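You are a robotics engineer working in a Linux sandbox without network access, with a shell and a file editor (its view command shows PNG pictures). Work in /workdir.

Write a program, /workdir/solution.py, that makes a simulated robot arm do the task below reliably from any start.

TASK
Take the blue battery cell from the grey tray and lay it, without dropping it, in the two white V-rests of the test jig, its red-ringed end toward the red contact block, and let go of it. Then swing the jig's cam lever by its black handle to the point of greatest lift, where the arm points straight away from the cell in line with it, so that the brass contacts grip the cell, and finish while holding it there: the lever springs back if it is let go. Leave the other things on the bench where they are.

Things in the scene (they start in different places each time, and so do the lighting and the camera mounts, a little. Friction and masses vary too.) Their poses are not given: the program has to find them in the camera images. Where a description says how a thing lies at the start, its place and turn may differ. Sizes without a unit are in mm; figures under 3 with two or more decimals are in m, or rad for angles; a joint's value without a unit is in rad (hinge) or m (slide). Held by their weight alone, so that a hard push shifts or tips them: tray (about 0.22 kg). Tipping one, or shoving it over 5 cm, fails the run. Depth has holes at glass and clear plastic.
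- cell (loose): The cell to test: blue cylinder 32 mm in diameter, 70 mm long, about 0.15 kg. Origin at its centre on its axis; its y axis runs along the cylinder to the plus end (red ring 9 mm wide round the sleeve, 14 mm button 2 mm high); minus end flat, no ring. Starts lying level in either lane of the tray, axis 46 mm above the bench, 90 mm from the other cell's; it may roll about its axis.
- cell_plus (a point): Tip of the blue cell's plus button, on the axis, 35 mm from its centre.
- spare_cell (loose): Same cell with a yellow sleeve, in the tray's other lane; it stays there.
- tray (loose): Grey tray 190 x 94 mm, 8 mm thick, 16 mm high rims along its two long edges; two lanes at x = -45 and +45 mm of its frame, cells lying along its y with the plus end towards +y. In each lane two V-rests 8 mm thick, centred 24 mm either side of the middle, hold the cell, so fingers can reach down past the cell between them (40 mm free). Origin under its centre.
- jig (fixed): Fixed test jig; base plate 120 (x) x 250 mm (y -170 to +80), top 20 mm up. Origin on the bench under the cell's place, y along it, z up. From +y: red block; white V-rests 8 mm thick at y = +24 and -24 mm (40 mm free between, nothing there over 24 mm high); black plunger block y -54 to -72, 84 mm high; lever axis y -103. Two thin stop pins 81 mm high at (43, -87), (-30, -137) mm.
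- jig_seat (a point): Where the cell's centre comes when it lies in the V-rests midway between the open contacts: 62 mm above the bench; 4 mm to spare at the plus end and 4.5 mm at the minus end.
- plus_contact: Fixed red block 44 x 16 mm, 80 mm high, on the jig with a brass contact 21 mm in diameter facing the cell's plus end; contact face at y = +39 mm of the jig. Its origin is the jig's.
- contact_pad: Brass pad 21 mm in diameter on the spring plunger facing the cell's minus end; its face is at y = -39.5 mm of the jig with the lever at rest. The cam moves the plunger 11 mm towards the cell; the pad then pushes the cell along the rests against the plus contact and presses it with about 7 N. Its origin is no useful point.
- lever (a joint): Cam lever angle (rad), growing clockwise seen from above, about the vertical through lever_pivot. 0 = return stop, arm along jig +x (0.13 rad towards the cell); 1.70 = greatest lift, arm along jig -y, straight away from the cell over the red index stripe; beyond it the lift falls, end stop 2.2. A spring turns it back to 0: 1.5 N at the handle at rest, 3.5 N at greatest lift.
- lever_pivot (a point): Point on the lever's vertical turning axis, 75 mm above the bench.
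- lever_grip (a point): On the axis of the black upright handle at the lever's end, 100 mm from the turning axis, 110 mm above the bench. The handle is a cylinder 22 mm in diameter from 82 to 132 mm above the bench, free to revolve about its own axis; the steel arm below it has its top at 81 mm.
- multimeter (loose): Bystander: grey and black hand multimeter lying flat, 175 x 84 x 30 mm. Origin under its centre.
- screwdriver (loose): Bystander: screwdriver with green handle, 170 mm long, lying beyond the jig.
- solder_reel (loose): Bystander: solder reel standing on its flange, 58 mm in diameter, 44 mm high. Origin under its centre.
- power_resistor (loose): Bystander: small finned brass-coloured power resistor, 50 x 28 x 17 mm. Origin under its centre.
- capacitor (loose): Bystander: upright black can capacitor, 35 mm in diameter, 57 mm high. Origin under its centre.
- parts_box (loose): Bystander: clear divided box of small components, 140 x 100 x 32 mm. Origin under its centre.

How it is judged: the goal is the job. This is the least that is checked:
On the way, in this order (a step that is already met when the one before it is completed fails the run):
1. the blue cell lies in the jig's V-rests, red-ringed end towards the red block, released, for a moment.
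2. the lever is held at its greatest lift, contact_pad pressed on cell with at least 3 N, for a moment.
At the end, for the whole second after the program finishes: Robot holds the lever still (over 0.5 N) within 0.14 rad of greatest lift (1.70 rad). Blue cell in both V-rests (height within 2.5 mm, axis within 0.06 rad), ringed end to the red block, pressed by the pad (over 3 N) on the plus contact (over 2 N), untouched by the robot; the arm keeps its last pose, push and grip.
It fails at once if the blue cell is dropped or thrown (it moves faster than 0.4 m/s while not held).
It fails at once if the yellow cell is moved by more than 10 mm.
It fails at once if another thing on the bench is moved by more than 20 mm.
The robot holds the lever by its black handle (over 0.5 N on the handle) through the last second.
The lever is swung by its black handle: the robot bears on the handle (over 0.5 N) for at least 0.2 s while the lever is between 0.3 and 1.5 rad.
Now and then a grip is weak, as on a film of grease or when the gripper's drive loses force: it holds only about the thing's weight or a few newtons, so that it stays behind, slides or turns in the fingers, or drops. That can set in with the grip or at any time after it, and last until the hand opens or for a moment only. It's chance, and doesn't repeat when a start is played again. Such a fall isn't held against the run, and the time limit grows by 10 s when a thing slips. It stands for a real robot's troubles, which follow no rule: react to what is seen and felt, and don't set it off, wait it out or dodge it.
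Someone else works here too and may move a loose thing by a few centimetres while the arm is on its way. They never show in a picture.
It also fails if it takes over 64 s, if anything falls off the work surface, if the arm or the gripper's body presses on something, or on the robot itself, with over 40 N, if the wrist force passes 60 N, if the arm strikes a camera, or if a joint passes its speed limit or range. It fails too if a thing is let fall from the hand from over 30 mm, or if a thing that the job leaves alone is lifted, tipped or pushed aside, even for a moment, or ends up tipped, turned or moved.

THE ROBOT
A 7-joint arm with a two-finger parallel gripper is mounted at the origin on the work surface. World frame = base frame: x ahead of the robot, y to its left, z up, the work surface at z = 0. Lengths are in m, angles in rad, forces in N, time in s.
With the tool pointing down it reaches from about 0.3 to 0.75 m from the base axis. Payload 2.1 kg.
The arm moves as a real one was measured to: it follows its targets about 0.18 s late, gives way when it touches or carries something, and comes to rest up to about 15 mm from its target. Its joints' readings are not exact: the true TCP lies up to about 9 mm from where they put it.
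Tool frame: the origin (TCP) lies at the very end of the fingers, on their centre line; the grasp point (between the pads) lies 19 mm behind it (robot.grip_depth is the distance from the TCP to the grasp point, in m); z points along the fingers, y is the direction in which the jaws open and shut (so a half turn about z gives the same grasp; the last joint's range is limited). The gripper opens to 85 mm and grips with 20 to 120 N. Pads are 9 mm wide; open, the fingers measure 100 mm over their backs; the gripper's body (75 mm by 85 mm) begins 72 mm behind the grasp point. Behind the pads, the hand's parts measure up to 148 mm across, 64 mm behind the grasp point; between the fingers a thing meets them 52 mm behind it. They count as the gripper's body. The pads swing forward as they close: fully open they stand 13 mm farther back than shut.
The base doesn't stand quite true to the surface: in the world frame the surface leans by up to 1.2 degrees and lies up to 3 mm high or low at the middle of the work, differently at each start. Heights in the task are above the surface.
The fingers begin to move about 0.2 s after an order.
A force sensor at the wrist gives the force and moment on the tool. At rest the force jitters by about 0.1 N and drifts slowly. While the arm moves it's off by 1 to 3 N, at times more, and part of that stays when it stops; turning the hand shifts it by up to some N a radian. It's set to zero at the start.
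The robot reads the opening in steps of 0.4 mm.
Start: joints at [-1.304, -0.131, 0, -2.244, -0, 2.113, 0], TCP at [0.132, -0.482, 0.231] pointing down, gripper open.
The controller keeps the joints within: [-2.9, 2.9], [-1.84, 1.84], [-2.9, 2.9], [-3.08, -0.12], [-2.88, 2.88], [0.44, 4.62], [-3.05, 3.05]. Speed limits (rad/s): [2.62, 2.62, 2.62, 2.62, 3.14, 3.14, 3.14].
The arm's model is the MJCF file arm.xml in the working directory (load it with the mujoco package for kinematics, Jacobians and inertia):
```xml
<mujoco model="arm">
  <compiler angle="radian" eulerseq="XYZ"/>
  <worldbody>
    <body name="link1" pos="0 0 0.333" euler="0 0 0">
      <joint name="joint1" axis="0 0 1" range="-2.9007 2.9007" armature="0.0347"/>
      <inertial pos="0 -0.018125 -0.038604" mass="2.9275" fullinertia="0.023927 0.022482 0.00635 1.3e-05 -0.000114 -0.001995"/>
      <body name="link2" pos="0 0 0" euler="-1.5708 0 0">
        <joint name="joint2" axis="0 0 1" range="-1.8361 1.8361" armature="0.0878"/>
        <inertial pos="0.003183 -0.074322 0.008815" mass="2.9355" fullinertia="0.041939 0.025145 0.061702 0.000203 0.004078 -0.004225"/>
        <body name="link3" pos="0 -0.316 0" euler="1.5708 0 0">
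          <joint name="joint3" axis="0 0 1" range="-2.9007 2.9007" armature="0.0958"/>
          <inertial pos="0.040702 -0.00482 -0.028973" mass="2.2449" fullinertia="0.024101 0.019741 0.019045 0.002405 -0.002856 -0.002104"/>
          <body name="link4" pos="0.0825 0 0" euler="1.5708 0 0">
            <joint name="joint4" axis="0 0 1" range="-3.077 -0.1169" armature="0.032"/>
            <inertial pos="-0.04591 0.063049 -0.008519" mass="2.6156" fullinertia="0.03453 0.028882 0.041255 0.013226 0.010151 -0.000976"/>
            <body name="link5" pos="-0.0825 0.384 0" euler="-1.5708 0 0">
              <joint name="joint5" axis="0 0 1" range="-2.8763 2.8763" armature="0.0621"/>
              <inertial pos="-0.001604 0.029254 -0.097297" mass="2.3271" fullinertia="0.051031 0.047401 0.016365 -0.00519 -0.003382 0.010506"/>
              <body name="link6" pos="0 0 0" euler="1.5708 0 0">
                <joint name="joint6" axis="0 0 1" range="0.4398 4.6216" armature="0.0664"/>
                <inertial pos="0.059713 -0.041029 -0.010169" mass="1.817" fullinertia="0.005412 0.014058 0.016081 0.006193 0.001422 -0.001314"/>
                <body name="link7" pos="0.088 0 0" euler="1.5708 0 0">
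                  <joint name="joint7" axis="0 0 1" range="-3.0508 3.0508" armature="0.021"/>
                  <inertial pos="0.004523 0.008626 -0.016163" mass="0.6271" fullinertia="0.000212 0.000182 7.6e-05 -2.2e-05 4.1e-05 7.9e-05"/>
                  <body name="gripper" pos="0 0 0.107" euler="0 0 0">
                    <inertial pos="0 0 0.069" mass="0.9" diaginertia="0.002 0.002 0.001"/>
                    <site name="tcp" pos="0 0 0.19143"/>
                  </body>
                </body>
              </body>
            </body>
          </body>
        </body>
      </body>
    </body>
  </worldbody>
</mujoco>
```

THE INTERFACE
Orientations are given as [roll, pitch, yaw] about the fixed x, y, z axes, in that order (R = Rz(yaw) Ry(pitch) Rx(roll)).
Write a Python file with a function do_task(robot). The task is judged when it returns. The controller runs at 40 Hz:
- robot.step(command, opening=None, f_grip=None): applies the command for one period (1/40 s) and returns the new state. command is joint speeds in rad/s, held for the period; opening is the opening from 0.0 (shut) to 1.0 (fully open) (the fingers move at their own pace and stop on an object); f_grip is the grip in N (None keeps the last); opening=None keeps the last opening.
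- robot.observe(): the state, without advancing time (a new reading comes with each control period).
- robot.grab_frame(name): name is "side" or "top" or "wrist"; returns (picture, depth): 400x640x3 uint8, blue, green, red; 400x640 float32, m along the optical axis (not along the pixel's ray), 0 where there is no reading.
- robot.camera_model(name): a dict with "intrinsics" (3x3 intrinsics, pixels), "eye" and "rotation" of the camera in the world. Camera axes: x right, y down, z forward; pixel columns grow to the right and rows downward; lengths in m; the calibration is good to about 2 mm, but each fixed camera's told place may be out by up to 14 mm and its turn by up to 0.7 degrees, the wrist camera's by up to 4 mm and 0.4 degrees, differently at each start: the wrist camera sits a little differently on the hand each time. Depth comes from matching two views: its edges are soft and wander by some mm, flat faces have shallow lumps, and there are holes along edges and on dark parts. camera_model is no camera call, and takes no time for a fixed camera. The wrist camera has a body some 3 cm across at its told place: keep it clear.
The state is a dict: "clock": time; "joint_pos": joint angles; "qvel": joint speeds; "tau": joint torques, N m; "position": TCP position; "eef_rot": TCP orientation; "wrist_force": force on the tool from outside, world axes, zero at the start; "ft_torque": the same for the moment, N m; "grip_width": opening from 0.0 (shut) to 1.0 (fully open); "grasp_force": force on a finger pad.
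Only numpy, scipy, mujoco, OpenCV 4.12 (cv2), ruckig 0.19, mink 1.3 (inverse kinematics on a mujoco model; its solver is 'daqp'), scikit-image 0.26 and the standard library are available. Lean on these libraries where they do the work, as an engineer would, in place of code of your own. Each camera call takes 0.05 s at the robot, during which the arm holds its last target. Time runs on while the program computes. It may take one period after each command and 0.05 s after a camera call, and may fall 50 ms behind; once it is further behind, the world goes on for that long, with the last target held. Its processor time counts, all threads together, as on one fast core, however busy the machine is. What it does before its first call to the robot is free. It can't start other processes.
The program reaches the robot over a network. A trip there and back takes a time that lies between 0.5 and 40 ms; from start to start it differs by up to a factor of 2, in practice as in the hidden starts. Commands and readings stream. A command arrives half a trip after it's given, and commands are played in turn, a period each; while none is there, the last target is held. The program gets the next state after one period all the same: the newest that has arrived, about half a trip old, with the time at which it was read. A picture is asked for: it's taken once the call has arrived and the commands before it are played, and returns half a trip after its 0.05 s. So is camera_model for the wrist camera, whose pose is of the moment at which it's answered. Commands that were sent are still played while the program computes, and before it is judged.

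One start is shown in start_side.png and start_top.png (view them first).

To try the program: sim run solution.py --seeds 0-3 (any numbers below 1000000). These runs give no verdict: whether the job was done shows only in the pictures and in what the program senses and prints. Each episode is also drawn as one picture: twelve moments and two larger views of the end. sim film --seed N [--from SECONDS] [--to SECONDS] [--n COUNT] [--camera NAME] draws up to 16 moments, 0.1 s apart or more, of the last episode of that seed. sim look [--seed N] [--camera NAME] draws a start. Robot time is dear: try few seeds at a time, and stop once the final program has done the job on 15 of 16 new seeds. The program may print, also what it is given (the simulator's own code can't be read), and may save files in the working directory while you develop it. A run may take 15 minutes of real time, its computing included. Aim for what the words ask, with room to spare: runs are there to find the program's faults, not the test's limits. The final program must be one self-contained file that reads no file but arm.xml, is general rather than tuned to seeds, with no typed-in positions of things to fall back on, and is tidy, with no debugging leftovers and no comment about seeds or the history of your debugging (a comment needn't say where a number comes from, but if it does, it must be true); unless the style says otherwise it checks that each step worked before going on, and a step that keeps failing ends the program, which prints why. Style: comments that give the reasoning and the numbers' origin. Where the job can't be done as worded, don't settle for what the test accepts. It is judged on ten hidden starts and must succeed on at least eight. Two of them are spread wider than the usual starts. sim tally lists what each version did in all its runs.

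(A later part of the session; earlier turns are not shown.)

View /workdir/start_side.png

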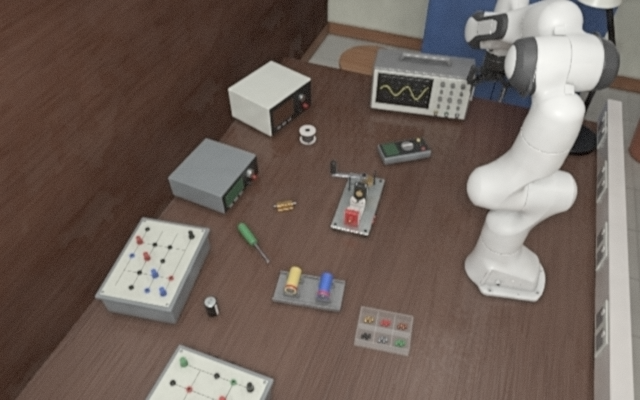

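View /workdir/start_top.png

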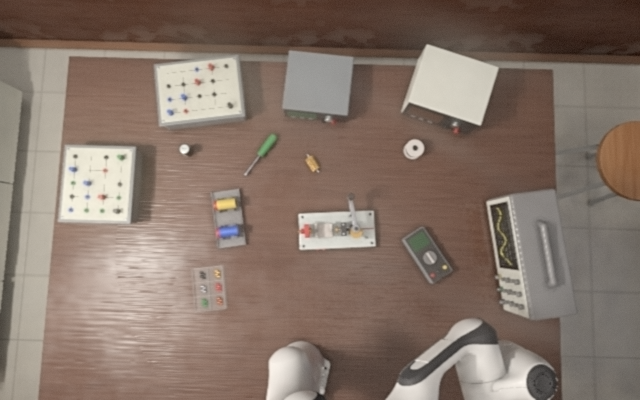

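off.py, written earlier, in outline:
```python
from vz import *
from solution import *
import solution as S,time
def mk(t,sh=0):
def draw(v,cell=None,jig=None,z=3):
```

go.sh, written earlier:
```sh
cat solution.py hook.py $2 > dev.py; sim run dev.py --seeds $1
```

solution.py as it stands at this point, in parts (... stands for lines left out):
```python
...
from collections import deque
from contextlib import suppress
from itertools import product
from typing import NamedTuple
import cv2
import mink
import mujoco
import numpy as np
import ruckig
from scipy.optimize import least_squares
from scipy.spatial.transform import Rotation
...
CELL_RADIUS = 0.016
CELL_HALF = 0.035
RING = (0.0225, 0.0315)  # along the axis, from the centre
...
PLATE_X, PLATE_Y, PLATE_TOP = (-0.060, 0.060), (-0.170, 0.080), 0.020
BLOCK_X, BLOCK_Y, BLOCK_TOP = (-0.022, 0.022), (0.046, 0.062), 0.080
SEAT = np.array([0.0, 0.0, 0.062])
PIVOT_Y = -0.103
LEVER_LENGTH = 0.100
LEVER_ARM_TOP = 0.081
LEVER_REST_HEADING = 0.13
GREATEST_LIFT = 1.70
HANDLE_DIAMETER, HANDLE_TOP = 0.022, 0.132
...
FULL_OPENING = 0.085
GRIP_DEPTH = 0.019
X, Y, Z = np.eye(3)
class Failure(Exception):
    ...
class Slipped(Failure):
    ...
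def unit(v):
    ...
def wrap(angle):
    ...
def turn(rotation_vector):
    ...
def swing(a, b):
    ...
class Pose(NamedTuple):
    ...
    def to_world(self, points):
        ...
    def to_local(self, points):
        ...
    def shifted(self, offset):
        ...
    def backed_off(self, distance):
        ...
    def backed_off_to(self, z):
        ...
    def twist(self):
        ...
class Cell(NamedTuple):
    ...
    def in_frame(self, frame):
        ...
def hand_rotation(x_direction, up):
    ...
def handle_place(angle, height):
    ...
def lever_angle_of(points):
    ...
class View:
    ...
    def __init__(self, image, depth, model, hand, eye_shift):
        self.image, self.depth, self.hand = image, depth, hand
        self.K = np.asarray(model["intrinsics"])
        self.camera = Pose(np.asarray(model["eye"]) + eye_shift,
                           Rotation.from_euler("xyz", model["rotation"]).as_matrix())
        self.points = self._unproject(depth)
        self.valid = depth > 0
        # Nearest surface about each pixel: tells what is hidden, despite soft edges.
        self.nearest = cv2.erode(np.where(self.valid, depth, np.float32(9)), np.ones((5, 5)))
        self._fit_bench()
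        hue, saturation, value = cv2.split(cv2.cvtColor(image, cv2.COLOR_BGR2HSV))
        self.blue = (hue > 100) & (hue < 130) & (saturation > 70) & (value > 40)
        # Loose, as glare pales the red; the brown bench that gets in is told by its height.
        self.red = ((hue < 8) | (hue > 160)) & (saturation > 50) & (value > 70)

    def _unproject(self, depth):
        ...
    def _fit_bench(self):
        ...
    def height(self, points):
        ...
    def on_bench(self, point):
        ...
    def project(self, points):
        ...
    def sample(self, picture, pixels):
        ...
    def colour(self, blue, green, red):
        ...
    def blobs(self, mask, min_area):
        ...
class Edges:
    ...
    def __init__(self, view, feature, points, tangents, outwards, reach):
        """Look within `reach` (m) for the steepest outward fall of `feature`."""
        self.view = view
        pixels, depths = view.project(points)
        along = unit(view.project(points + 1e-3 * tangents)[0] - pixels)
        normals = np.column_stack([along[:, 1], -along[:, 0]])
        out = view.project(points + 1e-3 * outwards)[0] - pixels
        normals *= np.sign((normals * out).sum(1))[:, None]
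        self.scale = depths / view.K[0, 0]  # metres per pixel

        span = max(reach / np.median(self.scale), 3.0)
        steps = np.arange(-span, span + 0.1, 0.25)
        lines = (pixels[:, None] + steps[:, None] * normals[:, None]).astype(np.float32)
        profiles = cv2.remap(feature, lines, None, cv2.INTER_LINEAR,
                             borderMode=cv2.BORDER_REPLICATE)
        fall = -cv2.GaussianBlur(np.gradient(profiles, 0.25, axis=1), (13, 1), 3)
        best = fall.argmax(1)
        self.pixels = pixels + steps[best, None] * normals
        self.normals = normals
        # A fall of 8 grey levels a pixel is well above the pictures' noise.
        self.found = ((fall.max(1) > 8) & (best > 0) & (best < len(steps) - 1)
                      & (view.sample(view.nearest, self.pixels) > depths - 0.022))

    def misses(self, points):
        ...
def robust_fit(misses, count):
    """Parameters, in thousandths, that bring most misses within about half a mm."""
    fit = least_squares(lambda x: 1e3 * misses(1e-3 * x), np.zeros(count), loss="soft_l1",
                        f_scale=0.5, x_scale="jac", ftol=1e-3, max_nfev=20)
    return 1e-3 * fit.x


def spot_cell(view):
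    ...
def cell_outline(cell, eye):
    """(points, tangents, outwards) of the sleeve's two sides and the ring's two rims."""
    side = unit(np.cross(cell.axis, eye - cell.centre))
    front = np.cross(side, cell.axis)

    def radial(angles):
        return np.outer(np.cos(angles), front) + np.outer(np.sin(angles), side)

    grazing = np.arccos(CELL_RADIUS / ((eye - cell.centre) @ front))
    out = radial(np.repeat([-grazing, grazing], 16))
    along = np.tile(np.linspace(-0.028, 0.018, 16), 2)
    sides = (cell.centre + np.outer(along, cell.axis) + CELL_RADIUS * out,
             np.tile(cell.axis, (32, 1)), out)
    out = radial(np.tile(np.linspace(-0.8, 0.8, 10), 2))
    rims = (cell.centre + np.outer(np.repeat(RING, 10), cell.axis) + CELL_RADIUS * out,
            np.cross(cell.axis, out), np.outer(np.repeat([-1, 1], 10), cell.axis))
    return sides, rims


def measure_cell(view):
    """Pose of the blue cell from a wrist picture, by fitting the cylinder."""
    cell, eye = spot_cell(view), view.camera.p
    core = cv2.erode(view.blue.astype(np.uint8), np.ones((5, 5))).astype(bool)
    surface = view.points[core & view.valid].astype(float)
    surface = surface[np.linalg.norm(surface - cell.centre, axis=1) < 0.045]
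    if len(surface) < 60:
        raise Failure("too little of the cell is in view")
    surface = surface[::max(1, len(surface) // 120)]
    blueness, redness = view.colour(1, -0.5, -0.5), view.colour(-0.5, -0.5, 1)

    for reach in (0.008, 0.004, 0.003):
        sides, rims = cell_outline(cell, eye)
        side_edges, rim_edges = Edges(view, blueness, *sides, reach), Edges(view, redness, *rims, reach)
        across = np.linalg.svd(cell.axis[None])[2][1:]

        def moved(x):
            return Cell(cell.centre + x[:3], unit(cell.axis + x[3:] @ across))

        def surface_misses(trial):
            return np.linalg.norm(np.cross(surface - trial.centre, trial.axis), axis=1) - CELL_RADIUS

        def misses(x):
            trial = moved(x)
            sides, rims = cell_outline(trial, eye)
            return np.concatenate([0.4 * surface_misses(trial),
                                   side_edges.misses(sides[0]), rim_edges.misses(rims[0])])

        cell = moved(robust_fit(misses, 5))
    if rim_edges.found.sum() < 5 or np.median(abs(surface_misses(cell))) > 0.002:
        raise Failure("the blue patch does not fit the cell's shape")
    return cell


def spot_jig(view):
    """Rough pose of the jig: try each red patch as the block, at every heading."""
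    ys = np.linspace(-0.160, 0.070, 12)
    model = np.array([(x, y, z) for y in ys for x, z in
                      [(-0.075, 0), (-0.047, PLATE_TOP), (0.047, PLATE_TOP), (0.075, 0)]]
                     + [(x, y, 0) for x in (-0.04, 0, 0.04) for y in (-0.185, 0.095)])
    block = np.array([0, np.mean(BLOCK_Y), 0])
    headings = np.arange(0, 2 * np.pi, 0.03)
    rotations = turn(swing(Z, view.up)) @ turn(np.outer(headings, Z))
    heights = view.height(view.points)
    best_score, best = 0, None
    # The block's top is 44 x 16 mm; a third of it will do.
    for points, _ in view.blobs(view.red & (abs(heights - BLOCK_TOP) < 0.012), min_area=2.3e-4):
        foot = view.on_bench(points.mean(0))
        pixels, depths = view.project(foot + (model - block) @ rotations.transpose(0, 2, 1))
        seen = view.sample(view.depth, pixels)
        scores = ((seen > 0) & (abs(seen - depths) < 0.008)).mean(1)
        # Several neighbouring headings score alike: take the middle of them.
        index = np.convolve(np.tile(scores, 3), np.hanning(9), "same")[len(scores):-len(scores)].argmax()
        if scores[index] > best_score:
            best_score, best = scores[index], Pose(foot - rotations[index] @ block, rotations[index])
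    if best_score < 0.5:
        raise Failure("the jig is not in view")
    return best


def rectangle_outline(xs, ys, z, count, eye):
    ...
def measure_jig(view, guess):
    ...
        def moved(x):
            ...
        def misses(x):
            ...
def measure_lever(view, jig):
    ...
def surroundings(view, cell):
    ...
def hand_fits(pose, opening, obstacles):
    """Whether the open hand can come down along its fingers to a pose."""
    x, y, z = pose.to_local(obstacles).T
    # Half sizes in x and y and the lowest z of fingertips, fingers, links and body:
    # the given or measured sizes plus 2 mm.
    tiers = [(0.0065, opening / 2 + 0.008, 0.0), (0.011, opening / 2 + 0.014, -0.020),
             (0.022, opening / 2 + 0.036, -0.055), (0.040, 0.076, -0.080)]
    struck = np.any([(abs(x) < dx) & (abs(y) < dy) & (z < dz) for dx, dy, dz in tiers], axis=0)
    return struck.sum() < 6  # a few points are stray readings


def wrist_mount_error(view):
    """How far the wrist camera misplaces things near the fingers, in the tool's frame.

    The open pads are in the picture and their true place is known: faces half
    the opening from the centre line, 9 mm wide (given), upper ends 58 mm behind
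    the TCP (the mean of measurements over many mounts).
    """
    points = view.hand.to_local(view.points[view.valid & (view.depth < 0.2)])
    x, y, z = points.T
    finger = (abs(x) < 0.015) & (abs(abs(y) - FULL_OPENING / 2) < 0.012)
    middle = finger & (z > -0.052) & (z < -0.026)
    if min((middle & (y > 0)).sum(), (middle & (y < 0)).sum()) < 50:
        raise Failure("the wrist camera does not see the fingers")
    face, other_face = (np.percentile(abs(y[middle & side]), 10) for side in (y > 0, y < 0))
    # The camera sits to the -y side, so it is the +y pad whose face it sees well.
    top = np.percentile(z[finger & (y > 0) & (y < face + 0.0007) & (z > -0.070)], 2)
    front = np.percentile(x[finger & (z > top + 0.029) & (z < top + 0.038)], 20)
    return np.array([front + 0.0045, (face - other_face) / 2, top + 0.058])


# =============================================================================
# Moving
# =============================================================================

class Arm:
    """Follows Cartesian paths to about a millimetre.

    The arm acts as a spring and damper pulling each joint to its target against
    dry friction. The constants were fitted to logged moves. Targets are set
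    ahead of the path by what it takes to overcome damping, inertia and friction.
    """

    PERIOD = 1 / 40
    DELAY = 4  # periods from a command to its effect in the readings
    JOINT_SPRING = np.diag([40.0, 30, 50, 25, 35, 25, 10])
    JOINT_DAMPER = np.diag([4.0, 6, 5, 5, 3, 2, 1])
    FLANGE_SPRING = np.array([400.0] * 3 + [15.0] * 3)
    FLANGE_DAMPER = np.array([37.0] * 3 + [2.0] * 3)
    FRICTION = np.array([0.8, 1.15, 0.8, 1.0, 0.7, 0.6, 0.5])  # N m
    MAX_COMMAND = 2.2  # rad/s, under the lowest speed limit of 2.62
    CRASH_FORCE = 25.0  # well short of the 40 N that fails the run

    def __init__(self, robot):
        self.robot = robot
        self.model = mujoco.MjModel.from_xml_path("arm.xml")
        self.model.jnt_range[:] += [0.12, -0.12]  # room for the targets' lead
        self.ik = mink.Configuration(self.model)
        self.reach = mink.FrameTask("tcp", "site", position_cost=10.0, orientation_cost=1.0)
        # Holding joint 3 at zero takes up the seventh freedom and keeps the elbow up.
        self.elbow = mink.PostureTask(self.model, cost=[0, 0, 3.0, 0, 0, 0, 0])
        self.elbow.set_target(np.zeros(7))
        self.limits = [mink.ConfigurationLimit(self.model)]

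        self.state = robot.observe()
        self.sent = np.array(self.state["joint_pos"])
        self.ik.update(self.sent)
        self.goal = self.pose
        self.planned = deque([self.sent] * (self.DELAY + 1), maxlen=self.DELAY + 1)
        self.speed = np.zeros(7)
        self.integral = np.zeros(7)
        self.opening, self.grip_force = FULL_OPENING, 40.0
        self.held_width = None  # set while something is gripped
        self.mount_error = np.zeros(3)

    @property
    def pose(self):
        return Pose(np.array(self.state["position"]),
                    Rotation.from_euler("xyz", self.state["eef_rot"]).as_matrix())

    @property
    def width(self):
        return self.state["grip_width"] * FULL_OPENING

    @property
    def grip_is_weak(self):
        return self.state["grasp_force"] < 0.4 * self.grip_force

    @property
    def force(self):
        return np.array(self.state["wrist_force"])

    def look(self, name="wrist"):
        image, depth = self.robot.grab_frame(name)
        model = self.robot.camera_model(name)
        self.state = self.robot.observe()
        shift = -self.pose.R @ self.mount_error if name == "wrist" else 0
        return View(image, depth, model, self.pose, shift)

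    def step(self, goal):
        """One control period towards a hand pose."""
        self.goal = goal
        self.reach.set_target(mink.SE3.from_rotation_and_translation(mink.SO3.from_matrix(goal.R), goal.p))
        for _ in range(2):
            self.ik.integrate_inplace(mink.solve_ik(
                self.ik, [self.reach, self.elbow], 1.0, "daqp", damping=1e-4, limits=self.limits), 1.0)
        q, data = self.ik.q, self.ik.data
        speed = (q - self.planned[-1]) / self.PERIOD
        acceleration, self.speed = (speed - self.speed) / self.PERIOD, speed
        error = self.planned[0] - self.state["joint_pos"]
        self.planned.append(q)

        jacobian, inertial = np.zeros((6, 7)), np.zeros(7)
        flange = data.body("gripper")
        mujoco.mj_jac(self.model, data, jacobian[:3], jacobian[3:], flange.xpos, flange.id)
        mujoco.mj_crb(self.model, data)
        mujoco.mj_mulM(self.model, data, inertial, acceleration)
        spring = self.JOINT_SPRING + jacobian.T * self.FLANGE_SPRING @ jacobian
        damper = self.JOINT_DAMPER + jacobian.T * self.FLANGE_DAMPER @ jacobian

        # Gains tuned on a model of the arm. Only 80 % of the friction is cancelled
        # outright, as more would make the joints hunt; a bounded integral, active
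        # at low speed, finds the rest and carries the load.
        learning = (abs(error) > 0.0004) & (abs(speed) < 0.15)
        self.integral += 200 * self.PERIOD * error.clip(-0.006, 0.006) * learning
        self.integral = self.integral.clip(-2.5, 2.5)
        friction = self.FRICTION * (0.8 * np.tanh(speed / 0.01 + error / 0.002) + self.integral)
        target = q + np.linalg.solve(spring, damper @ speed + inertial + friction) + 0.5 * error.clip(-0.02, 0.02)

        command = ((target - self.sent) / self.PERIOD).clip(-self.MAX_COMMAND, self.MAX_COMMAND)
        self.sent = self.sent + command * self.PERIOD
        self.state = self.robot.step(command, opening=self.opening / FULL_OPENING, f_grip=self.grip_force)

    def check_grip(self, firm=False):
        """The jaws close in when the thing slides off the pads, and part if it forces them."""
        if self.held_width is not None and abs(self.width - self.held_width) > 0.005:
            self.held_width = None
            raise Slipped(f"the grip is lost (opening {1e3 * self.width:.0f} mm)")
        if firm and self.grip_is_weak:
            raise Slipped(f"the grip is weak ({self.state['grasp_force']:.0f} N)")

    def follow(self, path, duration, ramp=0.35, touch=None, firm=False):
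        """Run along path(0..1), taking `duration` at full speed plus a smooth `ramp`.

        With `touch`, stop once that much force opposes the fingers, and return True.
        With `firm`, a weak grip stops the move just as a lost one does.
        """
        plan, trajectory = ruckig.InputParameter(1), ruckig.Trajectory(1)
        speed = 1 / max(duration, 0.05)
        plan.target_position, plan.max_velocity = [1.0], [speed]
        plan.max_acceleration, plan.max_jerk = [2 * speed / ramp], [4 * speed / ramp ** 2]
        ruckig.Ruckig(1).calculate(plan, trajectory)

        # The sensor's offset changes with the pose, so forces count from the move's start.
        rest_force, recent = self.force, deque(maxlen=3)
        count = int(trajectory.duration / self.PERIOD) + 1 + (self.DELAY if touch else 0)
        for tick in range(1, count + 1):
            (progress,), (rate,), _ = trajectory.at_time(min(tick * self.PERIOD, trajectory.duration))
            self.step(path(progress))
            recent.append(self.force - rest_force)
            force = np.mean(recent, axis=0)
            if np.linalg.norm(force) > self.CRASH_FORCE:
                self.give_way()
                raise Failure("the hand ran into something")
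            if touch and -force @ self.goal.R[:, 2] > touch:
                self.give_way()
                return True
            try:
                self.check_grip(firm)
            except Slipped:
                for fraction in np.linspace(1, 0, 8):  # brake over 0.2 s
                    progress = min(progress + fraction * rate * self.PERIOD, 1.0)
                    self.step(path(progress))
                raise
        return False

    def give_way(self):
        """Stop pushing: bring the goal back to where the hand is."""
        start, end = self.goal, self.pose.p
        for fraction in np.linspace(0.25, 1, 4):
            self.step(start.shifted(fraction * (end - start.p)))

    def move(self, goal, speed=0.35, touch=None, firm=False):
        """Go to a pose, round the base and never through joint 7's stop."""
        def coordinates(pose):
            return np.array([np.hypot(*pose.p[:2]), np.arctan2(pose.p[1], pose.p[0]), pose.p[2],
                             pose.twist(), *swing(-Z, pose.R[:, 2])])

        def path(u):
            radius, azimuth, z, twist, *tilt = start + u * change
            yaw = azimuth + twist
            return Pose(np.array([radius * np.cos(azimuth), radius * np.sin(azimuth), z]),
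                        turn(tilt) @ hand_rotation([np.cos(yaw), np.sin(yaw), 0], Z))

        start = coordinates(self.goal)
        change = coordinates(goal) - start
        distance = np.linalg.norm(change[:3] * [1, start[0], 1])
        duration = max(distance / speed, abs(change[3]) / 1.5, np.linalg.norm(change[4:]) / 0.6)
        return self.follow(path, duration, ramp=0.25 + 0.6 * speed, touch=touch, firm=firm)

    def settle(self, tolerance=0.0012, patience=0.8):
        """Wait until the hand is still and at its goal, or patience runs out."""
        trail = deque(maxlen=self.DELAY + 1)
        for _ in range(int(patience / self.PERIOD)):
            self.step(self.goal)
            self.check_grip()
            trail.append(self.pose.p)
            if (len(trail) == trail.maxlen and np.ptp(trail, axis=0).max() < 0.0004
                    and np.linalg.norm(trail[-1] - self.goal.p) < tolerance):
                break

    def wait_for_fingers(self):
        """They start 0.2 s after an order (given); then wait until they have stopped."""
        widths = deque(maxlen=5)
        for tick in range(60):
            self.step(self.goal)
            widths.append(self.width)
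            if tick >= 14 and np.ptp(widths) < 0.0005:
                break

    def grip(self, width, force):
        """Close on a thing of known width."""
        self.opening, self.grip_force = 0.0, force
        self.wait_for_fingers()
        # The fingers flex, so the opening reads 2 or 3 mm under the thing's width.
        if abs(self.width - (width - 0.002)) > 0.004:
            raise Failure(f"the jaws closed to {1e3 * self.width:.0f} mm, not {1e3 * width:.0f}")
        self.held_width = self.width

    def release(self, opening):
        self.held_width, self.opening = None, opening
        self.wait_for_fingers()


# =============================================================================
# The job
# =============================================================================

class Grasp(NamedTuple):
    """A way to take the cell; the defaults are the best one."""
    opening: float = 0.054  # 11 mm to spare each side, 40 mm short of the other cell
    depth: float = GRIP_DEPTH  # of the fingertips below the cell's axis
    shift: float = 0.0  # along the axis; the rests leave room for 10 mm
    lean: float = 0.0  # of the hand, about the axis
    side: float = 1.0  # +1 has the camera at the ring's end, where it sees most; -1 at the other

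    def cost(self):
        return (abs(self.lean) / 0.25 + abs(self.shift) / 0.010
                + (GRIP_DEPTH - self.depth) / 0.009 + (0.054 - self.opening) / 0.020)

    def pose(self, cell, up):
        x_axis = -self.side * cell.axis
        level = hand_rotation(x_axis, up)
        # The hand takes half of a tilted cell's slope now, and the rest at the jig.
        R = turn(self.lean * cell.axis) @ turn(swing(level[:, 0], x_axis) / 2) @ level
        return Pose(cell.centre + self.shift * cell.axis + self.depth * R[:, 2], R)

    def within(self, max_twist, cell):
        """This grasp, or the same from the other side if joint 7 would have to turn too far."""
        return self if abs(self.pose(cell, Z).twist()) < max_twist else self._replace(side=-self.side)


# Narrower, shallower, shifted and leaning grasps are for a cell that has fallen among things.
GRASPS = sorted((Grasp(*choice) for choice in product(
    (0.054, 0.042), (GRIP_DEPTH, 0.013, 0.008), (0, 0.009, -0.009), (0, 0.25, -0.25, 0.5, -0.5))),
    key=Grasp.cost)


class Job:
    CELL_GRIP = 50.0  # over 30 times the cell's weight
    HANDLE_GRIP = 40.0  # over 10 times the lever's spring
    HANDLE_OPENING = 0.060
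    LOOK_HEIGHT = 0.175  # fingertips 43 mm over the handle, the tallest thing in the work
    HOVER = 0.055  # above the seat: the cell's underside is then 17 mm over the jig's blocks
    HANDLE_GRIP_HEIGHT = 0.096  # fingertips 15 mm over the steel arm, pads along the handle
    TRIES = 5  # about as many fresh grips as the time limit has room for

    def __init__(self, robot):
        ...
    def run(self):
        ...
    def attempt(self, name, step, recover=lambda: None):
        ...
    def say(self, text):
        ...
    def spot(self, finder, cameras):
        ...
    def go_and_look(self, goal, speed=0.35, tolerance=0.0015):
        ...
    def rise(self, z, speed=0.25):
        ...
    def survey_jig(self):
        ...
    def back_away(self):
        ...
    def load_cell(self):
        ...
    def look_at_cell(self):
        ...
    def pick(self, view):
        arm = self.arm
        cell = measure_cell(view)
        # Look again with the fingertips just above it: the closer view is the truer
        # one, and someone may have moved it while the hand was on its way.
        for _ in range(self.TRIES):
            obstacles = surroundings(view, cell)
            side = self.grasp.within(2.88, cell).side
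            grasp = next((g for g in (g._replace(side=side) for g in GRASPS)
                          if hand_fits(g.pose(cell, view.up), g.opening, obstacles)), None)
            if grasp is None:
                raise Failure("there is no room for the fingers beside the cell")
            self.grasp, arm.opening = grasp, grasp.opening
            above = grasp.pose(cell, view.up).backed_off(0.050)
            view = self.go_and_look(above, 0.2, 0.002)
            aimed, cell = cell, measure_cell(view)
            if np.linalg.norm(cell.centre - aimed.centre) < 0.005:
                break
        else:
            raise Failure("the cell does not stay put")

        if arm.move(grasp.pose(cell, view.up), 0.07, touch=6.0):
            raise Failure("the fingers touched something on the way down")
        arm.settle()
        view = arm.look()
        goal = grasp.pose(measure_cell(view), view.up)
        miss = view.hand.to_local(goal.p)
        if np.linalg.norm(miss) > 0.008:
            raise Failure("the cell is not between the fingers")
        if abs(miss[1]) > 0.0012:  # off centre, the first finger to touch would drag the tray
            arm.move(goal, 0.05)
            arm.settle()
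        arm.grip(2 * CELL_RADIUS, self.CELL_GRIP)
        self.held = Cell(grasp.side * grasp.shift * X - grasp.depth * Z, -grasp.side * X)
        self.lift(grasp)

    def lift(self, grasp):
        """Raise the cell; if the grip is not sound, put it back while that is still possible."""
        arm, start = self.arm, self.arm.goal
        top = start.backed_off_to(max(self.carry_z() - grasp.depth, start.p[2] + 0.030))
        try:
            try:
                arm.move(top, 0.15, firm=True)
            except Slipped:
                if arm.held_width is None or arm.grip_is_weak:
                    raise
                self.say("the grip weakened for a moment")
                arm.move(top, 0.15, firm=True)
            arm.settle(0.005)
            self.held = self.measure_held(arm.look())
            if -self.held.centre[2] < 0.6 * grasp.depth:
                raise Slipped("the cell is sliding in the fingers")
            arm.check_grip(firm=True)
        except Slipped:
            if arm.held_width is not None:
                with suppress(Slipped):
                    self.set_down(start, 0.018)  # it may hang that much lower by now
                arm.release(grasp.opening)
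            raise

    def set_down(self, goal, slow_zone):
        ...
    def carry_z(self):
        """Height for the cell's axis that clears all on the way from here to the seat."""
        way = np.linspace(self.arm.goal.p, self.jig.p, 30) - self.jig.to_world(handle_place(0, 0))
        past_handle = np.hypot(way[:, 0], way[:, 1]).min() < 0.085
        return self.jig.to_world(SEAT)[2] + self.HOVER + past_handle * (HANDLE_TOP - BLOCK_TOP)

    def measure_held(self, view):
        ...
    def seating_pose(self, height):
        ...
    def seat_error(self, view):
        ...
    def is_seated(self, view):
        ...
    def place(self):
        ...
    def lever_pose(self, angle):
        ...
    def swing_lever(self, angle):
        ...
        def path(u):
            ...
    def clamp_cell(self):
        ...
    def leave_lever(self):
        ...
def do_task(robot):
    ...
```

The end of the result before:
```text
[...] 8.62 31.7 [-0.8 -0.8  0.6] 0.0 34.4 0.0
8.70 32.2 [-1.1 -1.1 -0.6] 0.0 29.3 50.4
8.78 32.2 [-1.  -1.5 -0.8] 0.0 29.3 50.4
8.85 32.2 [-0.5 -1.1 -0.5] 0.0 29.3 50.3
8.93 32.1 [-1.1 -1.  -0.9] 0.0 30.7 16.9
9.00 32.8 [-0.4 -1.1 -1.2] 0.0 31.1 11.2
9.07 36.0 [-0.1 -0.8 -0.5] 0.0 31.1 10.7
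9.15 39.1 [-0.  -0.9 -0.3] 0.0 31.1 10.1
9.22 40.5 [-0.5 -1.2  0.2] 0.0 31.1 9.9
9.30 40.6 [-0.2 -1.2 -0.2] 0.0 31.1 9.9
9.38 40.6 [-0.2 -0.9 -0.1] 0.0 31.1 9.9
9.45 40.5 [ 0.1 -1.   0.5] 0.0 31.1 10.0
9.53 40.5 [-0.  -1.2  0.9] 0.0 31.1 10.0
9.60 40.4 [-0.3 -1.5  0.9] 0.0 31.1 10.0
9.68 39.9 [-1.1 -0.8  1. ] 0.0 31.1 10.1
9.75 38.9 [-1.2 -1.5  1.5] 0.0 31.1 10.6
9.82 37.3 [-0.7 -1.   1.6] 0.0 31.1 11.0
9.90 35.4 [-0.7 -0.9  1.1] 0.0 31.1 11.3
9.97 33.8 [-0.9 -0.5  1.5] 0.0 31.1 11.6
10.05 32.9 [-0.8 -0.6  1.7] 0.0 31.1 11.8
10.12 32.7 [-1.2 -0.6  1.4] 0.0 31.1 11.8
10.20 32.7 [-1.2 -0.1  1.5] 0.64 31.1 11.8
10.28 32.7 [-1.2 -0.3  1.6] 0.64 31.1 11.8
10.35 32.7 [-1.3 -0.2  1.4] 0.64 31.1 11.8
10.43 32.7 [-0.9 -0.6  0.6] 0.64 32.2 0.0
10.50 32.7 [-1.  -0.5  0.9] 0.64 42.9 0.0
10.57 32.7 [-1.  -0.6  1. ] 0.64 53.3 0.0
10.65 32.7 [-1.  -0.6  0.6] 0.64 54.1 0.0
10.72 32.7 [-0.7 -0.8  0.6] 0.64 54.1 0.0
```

```bash
cd /workdir; python - <<'E'
s=open('solution.py').read()
def rep(a,b):
    global s
    assert s.count(a)==1,(s.count(a),a); s=s.replace(a,b)
rep('''        return self.state["grasp_force"] < 0.4 * self.grip_force
''','''        """A sound grip reads the full force ordered, a failing drive only some 10 N."""
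        return self.state["grasp_force"] < 0.6 * self.grip_force
''')
rep('''        duration = max(distance / speed, abs(change[3]) / 1.5, np.linalg.norm(change[4:]) / 0.6)
''','''        # The turning rates (rad/s) keep the joints to about half their speed limits.
        duration = max(distance / speed, abs(change[1]) / 1.2, abs(change[3]) / 1.5,
                       np.linalg.norm(change[4:]) / 0.6)
''')
rep("np.arccos(CELL_RADIUS / ((eye - cell.centre) @ front))","np.arccos(min(CELL_RADIUS / ((eye - cell.centre) @ front), 1.0))")
rep('''    """Follows Cartesian paths to about a millimetre.

    The arm acts as a spring and damper pulling each joint to its target against
    dry friction. The constants were fitted to logged moves. Targets are set
    ahead of the path by what it takes to overcome damping, inertia and friction.
''','''    """Follows Cartesian paths and comes to rest within a millimetre or two.

    The arm acts as springs and dampers, at the joints and at the flange, pulling it
    to its target against dry friction. The constants are round values with which
    that model reproduces logged moves to about 1.5 mm. Targets are set ahead of
    the path by what it takes to overcome damping, inertia and friction.
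''')
rep('''        # outright, as more would make the joints hunt; a bounded integral, active
        # at low speed, finds the rest and carries the load.
''','''        # outright, since it varies and overdoing it could make the joints hunt; a
        # bounded integral, active at low speed, finds the rest and carries the load.
''')
rep('''        target = q + np.linalg.solve(spring, damper @ speed + inertial + friction) + 0.5 * error.clip(-0.02, 0.02)
''','''        lead = np.linalg.solve(spring, damper @ speed + inertial + friction)
        target = q + lead + 0.5 * error.clip(-0.02, 0.02)
''')
rep("    # the given or measured sizes plus 2 mm.\n","    # given, or estimated from wrist pictures, with a little to spare sideways.\n")
rep('''    """Parameters, in thousandths, that bring most misses within about half a mm."""''','''    """The small corrections that minimise misses (m); those over 0.5 mm count for less."""''')
rep("the rests leave room for 10 mm","the gap between the rests leaves room for about 10 mm")
rep("    TRIES = 5  # about as many fresh grips as the time limit has room for\n","    TRIES = 5  # a fresh grip costs about 7 s, so more would hardly fit the time limit\n")
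rep('''        self.blue = (hue''','''        # Colour limits read off pictures of the scene; OpenCV's hue runs from 0 to 180.
        self.blue = (hue''')
rep('''        # A fall of 8 grey levels a pixel is well above the pictures' noise.
''','''        # A fall of 8 grey levels a pixel is well above the pictures' noise. An edge
        # with something 22 mm nearer on it is the hand's, not the thing's.
''')
rep('''    for reach in (0.008, 0.004, 0.003):
''','''    for reach in (0.008, 0.004, 0.003):  # the search narrows as the fit closes in
''')
rep('''    ys = np.linspace(-0.160, 0.070, 12)
''','''    # Points 13 mm inside the plate's edges and 15 mm outside them, on the bench.
    ys = np.linspace(-0.160, 0.070, 12)
''')
rep('''        if arm.move(grasp.pose(cell, view.up), 0.07, touch=6.0):
''','''        # 6 N is twice the force sensor's usual error in motion (given).
        if arm.move(grasp.pose(cell, view.up), 0.07, touch=6.0):
''')
rep('''        """Raise the cell; if''','''        """Raise the cell; if''')
rep('''            if -self.held.centre[2] < 0.6 * grasp.depth:
''','''            if -self.held.centre[2] < 0.6 * grasp.depth:  # well on its way to the fingertips
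''')
rep('''        past_handle = np.hypot(way[:, 0], way[:, 1]).min() < 0.085
''','''        # Half the cell, half the handle, and room for the path's curve.
        past_handle = np.hypot(way[:, 0], way[:, 1]).min() < 0.085
''')
open('solution.py','w').write(s)
E
python -m pyflakes solution.py 2>/dev/null; sim run solution.py --seeds 100-107
```

```text
seed 100: ran (31.62 s, 0.42 s of it while the program computed)
  peaks (forces smoothed over 0.04 s; joint_speed as a share of its limit): {'wrist_N': 5.04, 'joint_speed': 0.49}
  printed:
      8.6 s  loading the cell: the grip is weak (26 N)
     22.2 s  the cell lies in the rests
     30.3 s  holding the lever at 1.68 rad
seed 101: ran (24.71 s, 0.32 s of it while the program computed)
  peaks (forces smoothed over 0.04 s; joint_speed as a share of its limit): {'wrist_N': 6.83, 'joint_speed': 0.5}
  printed:
     14.9 s  the cell lies in the rests
     23.4 s  holding the lever at 1.69 rad
seed 102: ran (24.63 s, 0.31 s of it while the program computed)
  peaks (forces smoothed over 0.04 s; joint_speed as a share of its limit): {'wrist_N': 6.78, 'joint_speed': 0.49}
  printed:
     14.0 s  the cell lies in the rests
     23.3 s  holding the lever at 1.71 rad
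seed 103: ran (25.31 s, 0.3 s of it while the program computed)
  peaks (forces smoothed over 0.04 s; joint_speed as a share of its limit): {'wrist_N': 6.37, 'joint_speed': 0.51}
  printed:
     16.0 s  the cell lies in the rests
     24.0 s  holding the lever at 1.69 rad
seed 104: ran (25.54 s, 0.33 s of it while the program computed)
  peaks (forces smoothed over 0.04 s; joint_speed as a share of its limit): {'wrist_N': 6.16, 'joint_speed': 0.5}
  printed:
     15.6 s  the cell lies in the rests
     24.2 s  holding the lever at 1.70 rad
seed 105: ran (26.01 s, 0.36 s of it while the program computed)
  peaks (forces smoothed over 0.04 s; joint_speed as a share of its limit): {'wrist_N': 5.88, 'joint_speed': 0.5}
  printed:
     15.8 s  the cell lies in the rests
     24.7 s  holding the lever at 1.70 rad
seed 106: ran (24.97 s, 0.38 s of it while the program computed)
  peaks (forces smoothed over 0.04 s; joint_speed as a share of its limit): {'wrist_N': 6.15, 'joint_speed': 0.5}
  printed:
     15.6 s  the cell lies in the rests
     23.7 s  holding the lever at 1.69 rad
seed 107: ran (24.75 s, 0.29 s of it while the program computed)
  peaks (forces smoothed over 0.04 s; joint_speed as a share of its limit): {'wrist_N': 6.34, 'joint_speed': 0.49}
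  printed:
     14.8 s  the cell lies in the rests
     23.4 s  holding the lever at 1.70 rad
seed 100 drawn, picture: /workdir/pics/film_27_100.png
seed 101 drawn, picture: /workdir/pics/film_27_101.png
seed 102 drawn, picture: /workdir/pics/film_27_102.png
seed 103 drawn, picture: /workdir/pics/film_27_103.png
seed 104 drawn, picture: /workdir/pics/film_27_104.png
seed 105 drawn, picture: /workdir/pics/film_27_105.png
seed 106 drawn, picture: /workdir/pics/film_27_106.png
seed 107 drawn, picture: /workdir/pics/film_27_107.png
8 run
```

```bash
cd /workdir; sim run solution.py --seeds 108-115; python - <<'E'
import cv2,glob,numpy as np
for name,r in (('m.png',range(100,108)),('m2.png',range(108,116))):
    o=[]
    for s in r:
        im=cv2.imread(sorted(glob.glob(f'pics/film_*_{s}.png'))[-1]);a=im[675:,:];a=np.hstack([a[:350,130:400],cv2.resize(a[90:323,720:1060],(510,350),interpolation=cv2.INTER_CUBIC)]);cv2.putText(a,str(s),(5,340),0,.8,(0,255,255),2);o.append(a)
    cv2.imwrite(name,np.vstack([np.hstack(o[i:i+2]) for i in range(0,8,2)]))
E
```

View /workdir/m.png

View /workdir/m2.png

```text
seed 108: ran (24.07 s, 0.32 s of it while the program computed)
  peaks (forces smoothed over 0.04 s; joint_speed as a share of its limit): {'wrist_N': 5.46, 'joint_speed': 0.49}
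  printed:
     14.8 s  the cell lies in the rests
     22.8 s  holding the lever at 1.67 rad
seed 109: ran (24.25 s, 0.36 s of it while the program computed)
  peaks (forces smoothed over 0.04 s; joint_speed as a share of its limit): {'wrist_N': 6.18, 'joint_speed': 0.5}
  printed:
     15.9 s  the cell lies in the rests
     22.9 s  holding the lever at 1.68 rad
seed 110: ran (24.07 s, 0.33 s of it while the program computed)
  peaks (forces smoothed over 0.04 s; joint_speed as a share of its limit): {'wrist_N': 6.59, 'joint_speed': 0.5}
  printed:
     14.7 s  the cell lies in the rests
     22.8 s  holding the lever at 1.68 rad
seed 111: ran (25.14 s, 0.43 s of it while the program computed)
  peaks (forces smoothed over 0.04 s; joint_speed as a share of its limit): {'wrist_N': 7.65, 'joint_speed': 0.51}
  printed:
     15.7 s  the cell lies in the rests
     23.8 s  holding the lever at 1.68 rad
seed 112: ran (25.76 s, 0.3 s of it while the program computed)
  peaks (forces smoothed over 0.04 s; joint_speed as a share of its limit): {'wrist_N': 7.18, 'joint_speed': 0.5}
  printed:
     14.8 s  the cell lies in the rests
     24.4 s  holding the lever at 1.70 rad
seed 113: ran (26.7 s, 0.29 s of it while the program computed)
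  peaks (forces smoothed over 0.04 s; joint_speed as a share of its limit): {'wrist_N': 6.52, 'joint_speed': 0.51}
  printed:
     17.3 s  the cell lies in the rests
     25.4 s  holding the lever at 1.69 rad
seed 114: ran (42.55 s, 0.47 s of it while the program computed)
  peaks (forces smoothed over 0.04 s; joint_speed as a share of its limit): {'wrist_N': 8.15, 'joint_speed': 0.5}
  printed:
      9.6 s  loading the cell: the grip is weak (29 N)
     18.3 s  loading the cell: the grip is weak (26 N)
     33.2 s  the cell lies in the rests
     41.2 s  holding the lever at 1.69 rad
seed 115: ran (27.6 s, 0.33 s of it while the program computed)
  peaks (forces smoothed over 0.04 s; joint_speed as a share of its limit): {'wrist_N': 8.26, 'joint_speed': 0.49}
  printed:
     17.8 s  the cell lies in the rests
     26.3 s  holding the lever at 1.69 rad
seed 108 drawn, picture: /workdir/pics/film_35_108.png
seed 109 drawn, picture: /workdir/pics/film_35_109.png
seed 110 drawn, picture: /workdir/pics/film_35_110.png
seed 111 drawn, picture: /workdir/pics/film_35_111.png
seed 112 drawn, picture: /workdir/pics/film_35_112.png
seed 113 drawn, picture: /workdir/pics/film_35_113.png
seed 114 drawn, picture: /workdir/pics/film_35_114.png
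seed 115 drawn, picture: /workdir/pics/film_35_115.png
8 run
```

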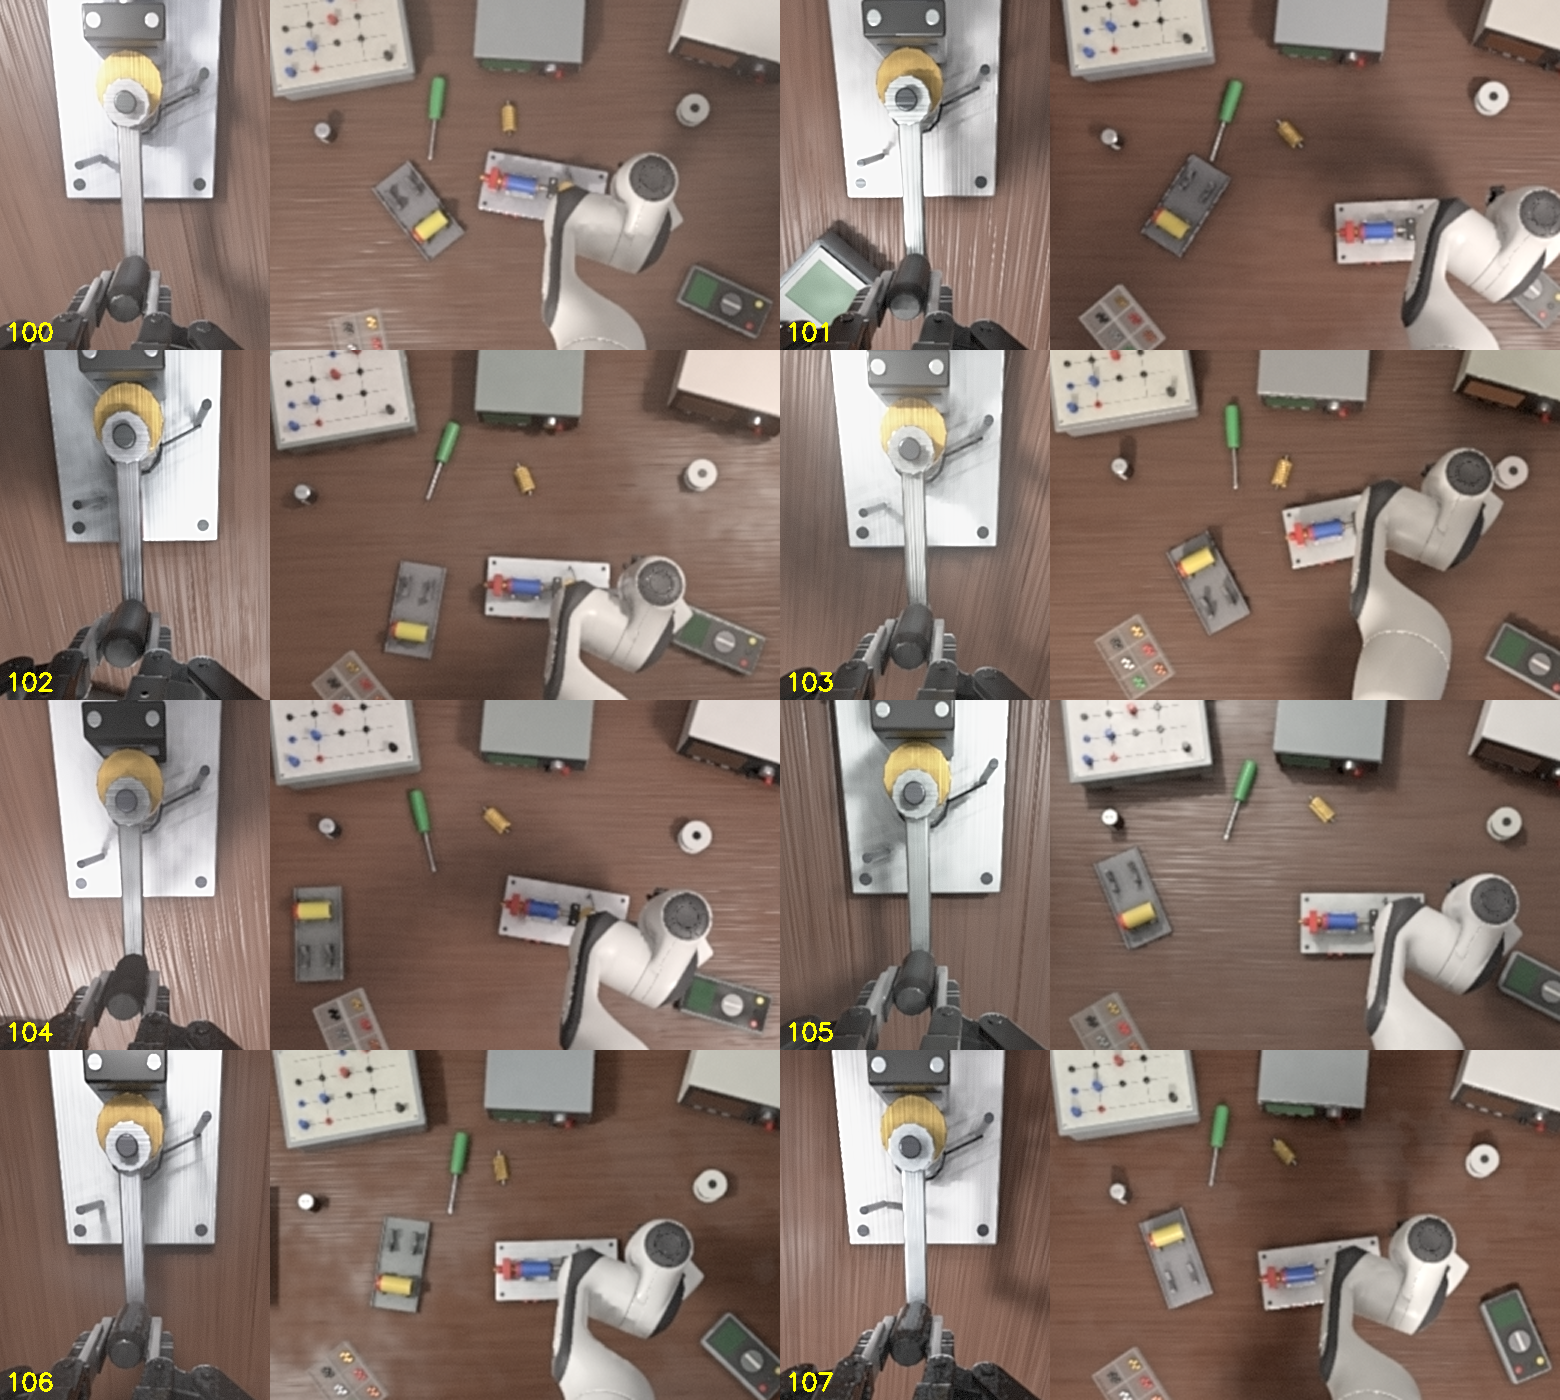

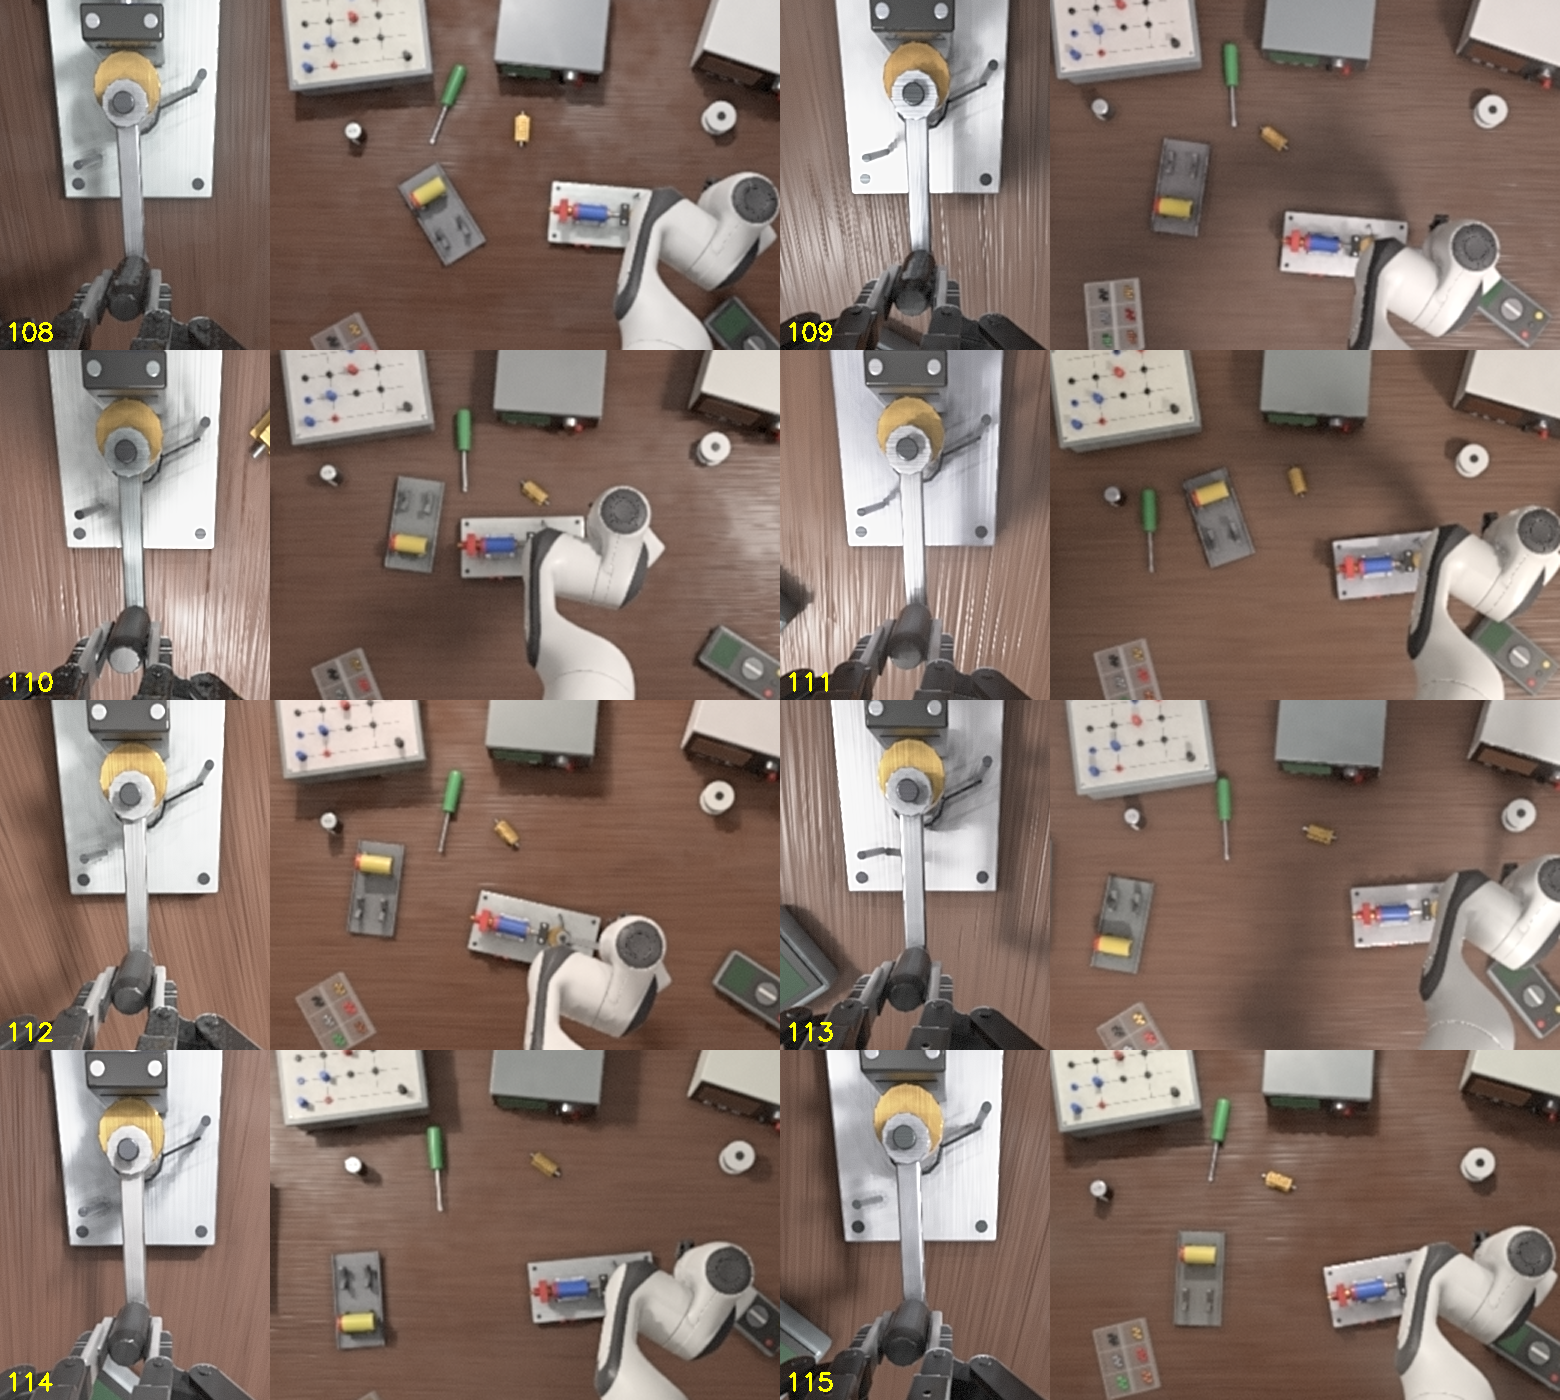

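```bash
cd /workdir; python - <<'E'
from off import *
import glob
for f in sorted(glob.glob('d/r*.pkl')):
    F,L,me=pickle.load(open(f,'rb'));P=[]
    for t in F:
        if t[4]!='wrist' or t[3]['position'][2]>.13 or t[3]['position'][2]<.07: continue
        v=mk(t,me);h=cv2.cvtColor(v.image,cv2.COLOR_BGR2HSV);m=(h[...,0]>22)&(h[...,0]<35)&(h[...,1]>70)&(abs(v.height(v.points)-.055)<.012)
        B=[(a,p) for p,a in v.blobs(m,1.1e-3)]
        if B and abs(np.linalg.norm(B[0][1].mean(0)[:2]-v.hand.p[:2])-.09)<.015: P.append((t[3]['grip_width'],B[0][1].mean(0)))
    a=[p for w,p in P if w>.5];b=[p for w,p in P if w<.45]
    if a and b: print(f,round(np.linalg.norm((a[0]-b[0])[:2])*1e3,1))
E
sim tally; mkdir -p dev_files; mv p0.py p1.py id.py rep.py tune.py fake.py off.py cal.py reg.py show.py full.py t7.py f?.py hook.py dev.py go.sh vz.py m.png m2.png d dev_files/; ls
```

```text
d/r30946.pkl 1.1
d/r34531.pkl 0.6
d/r34622.pkl 1.0
d/r37215.pkl 2.2
d/r40460.pkl 1.3
d/r62783.pkl 0.8
d/r78026.pkl 0.3
d/r81790.pkl 1.5
d/r90292.pkl 1.2
d/r95137.pkl 1.1
version 1, p0.py: 1 runs, on seeds 0; peak wrist force 2 N, highest fall 0 mm, largest shift of a thing to be left alone 0 mm
version 2, p1.py: 1 runs, on seeds 0; peak wrist force 2 N, highest fall 0 mm, largest shift of a thing to be left alone 0 mm
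version 3, dev.py: 1 runs, on seeds 0; peak wrist force 5 N, highest fall 0 mm, largest shift of a thing to be left alone 0 mm
version 4, dev.py: 6 runs, on seeds 1-6; peak wrist force 7 N, highest fall 0 mm, largest shift of a thing to be left alone 1 mm
version 5, dev.py: 3 runs, on seeds 1,7-8; peak wrist force 15 N, highest fall 80 mm, largest shift of a thing to be left alone 25 mm
version 6, dev.py: 5 runs, on seeds 9-13; peak wrist force 9 N, highest fall 70 mm, largest shift of a thing to be left alone 1 mm
version 7, dev.py: 2 runs, on seeds 14-15; peak wrist force 6 N, highest fall 0 mm, largest shift of a thing to be left alone 2 mm
version 8, solution.py as it stands: 16 runs, on seeds 100-115; peak wrist force 8 N, highest fall 0 mm, largest shift of a thing to be left alone 2 mm
arm.xml
dev_files
pics
solution.py
start_side.png
start_top.png
```

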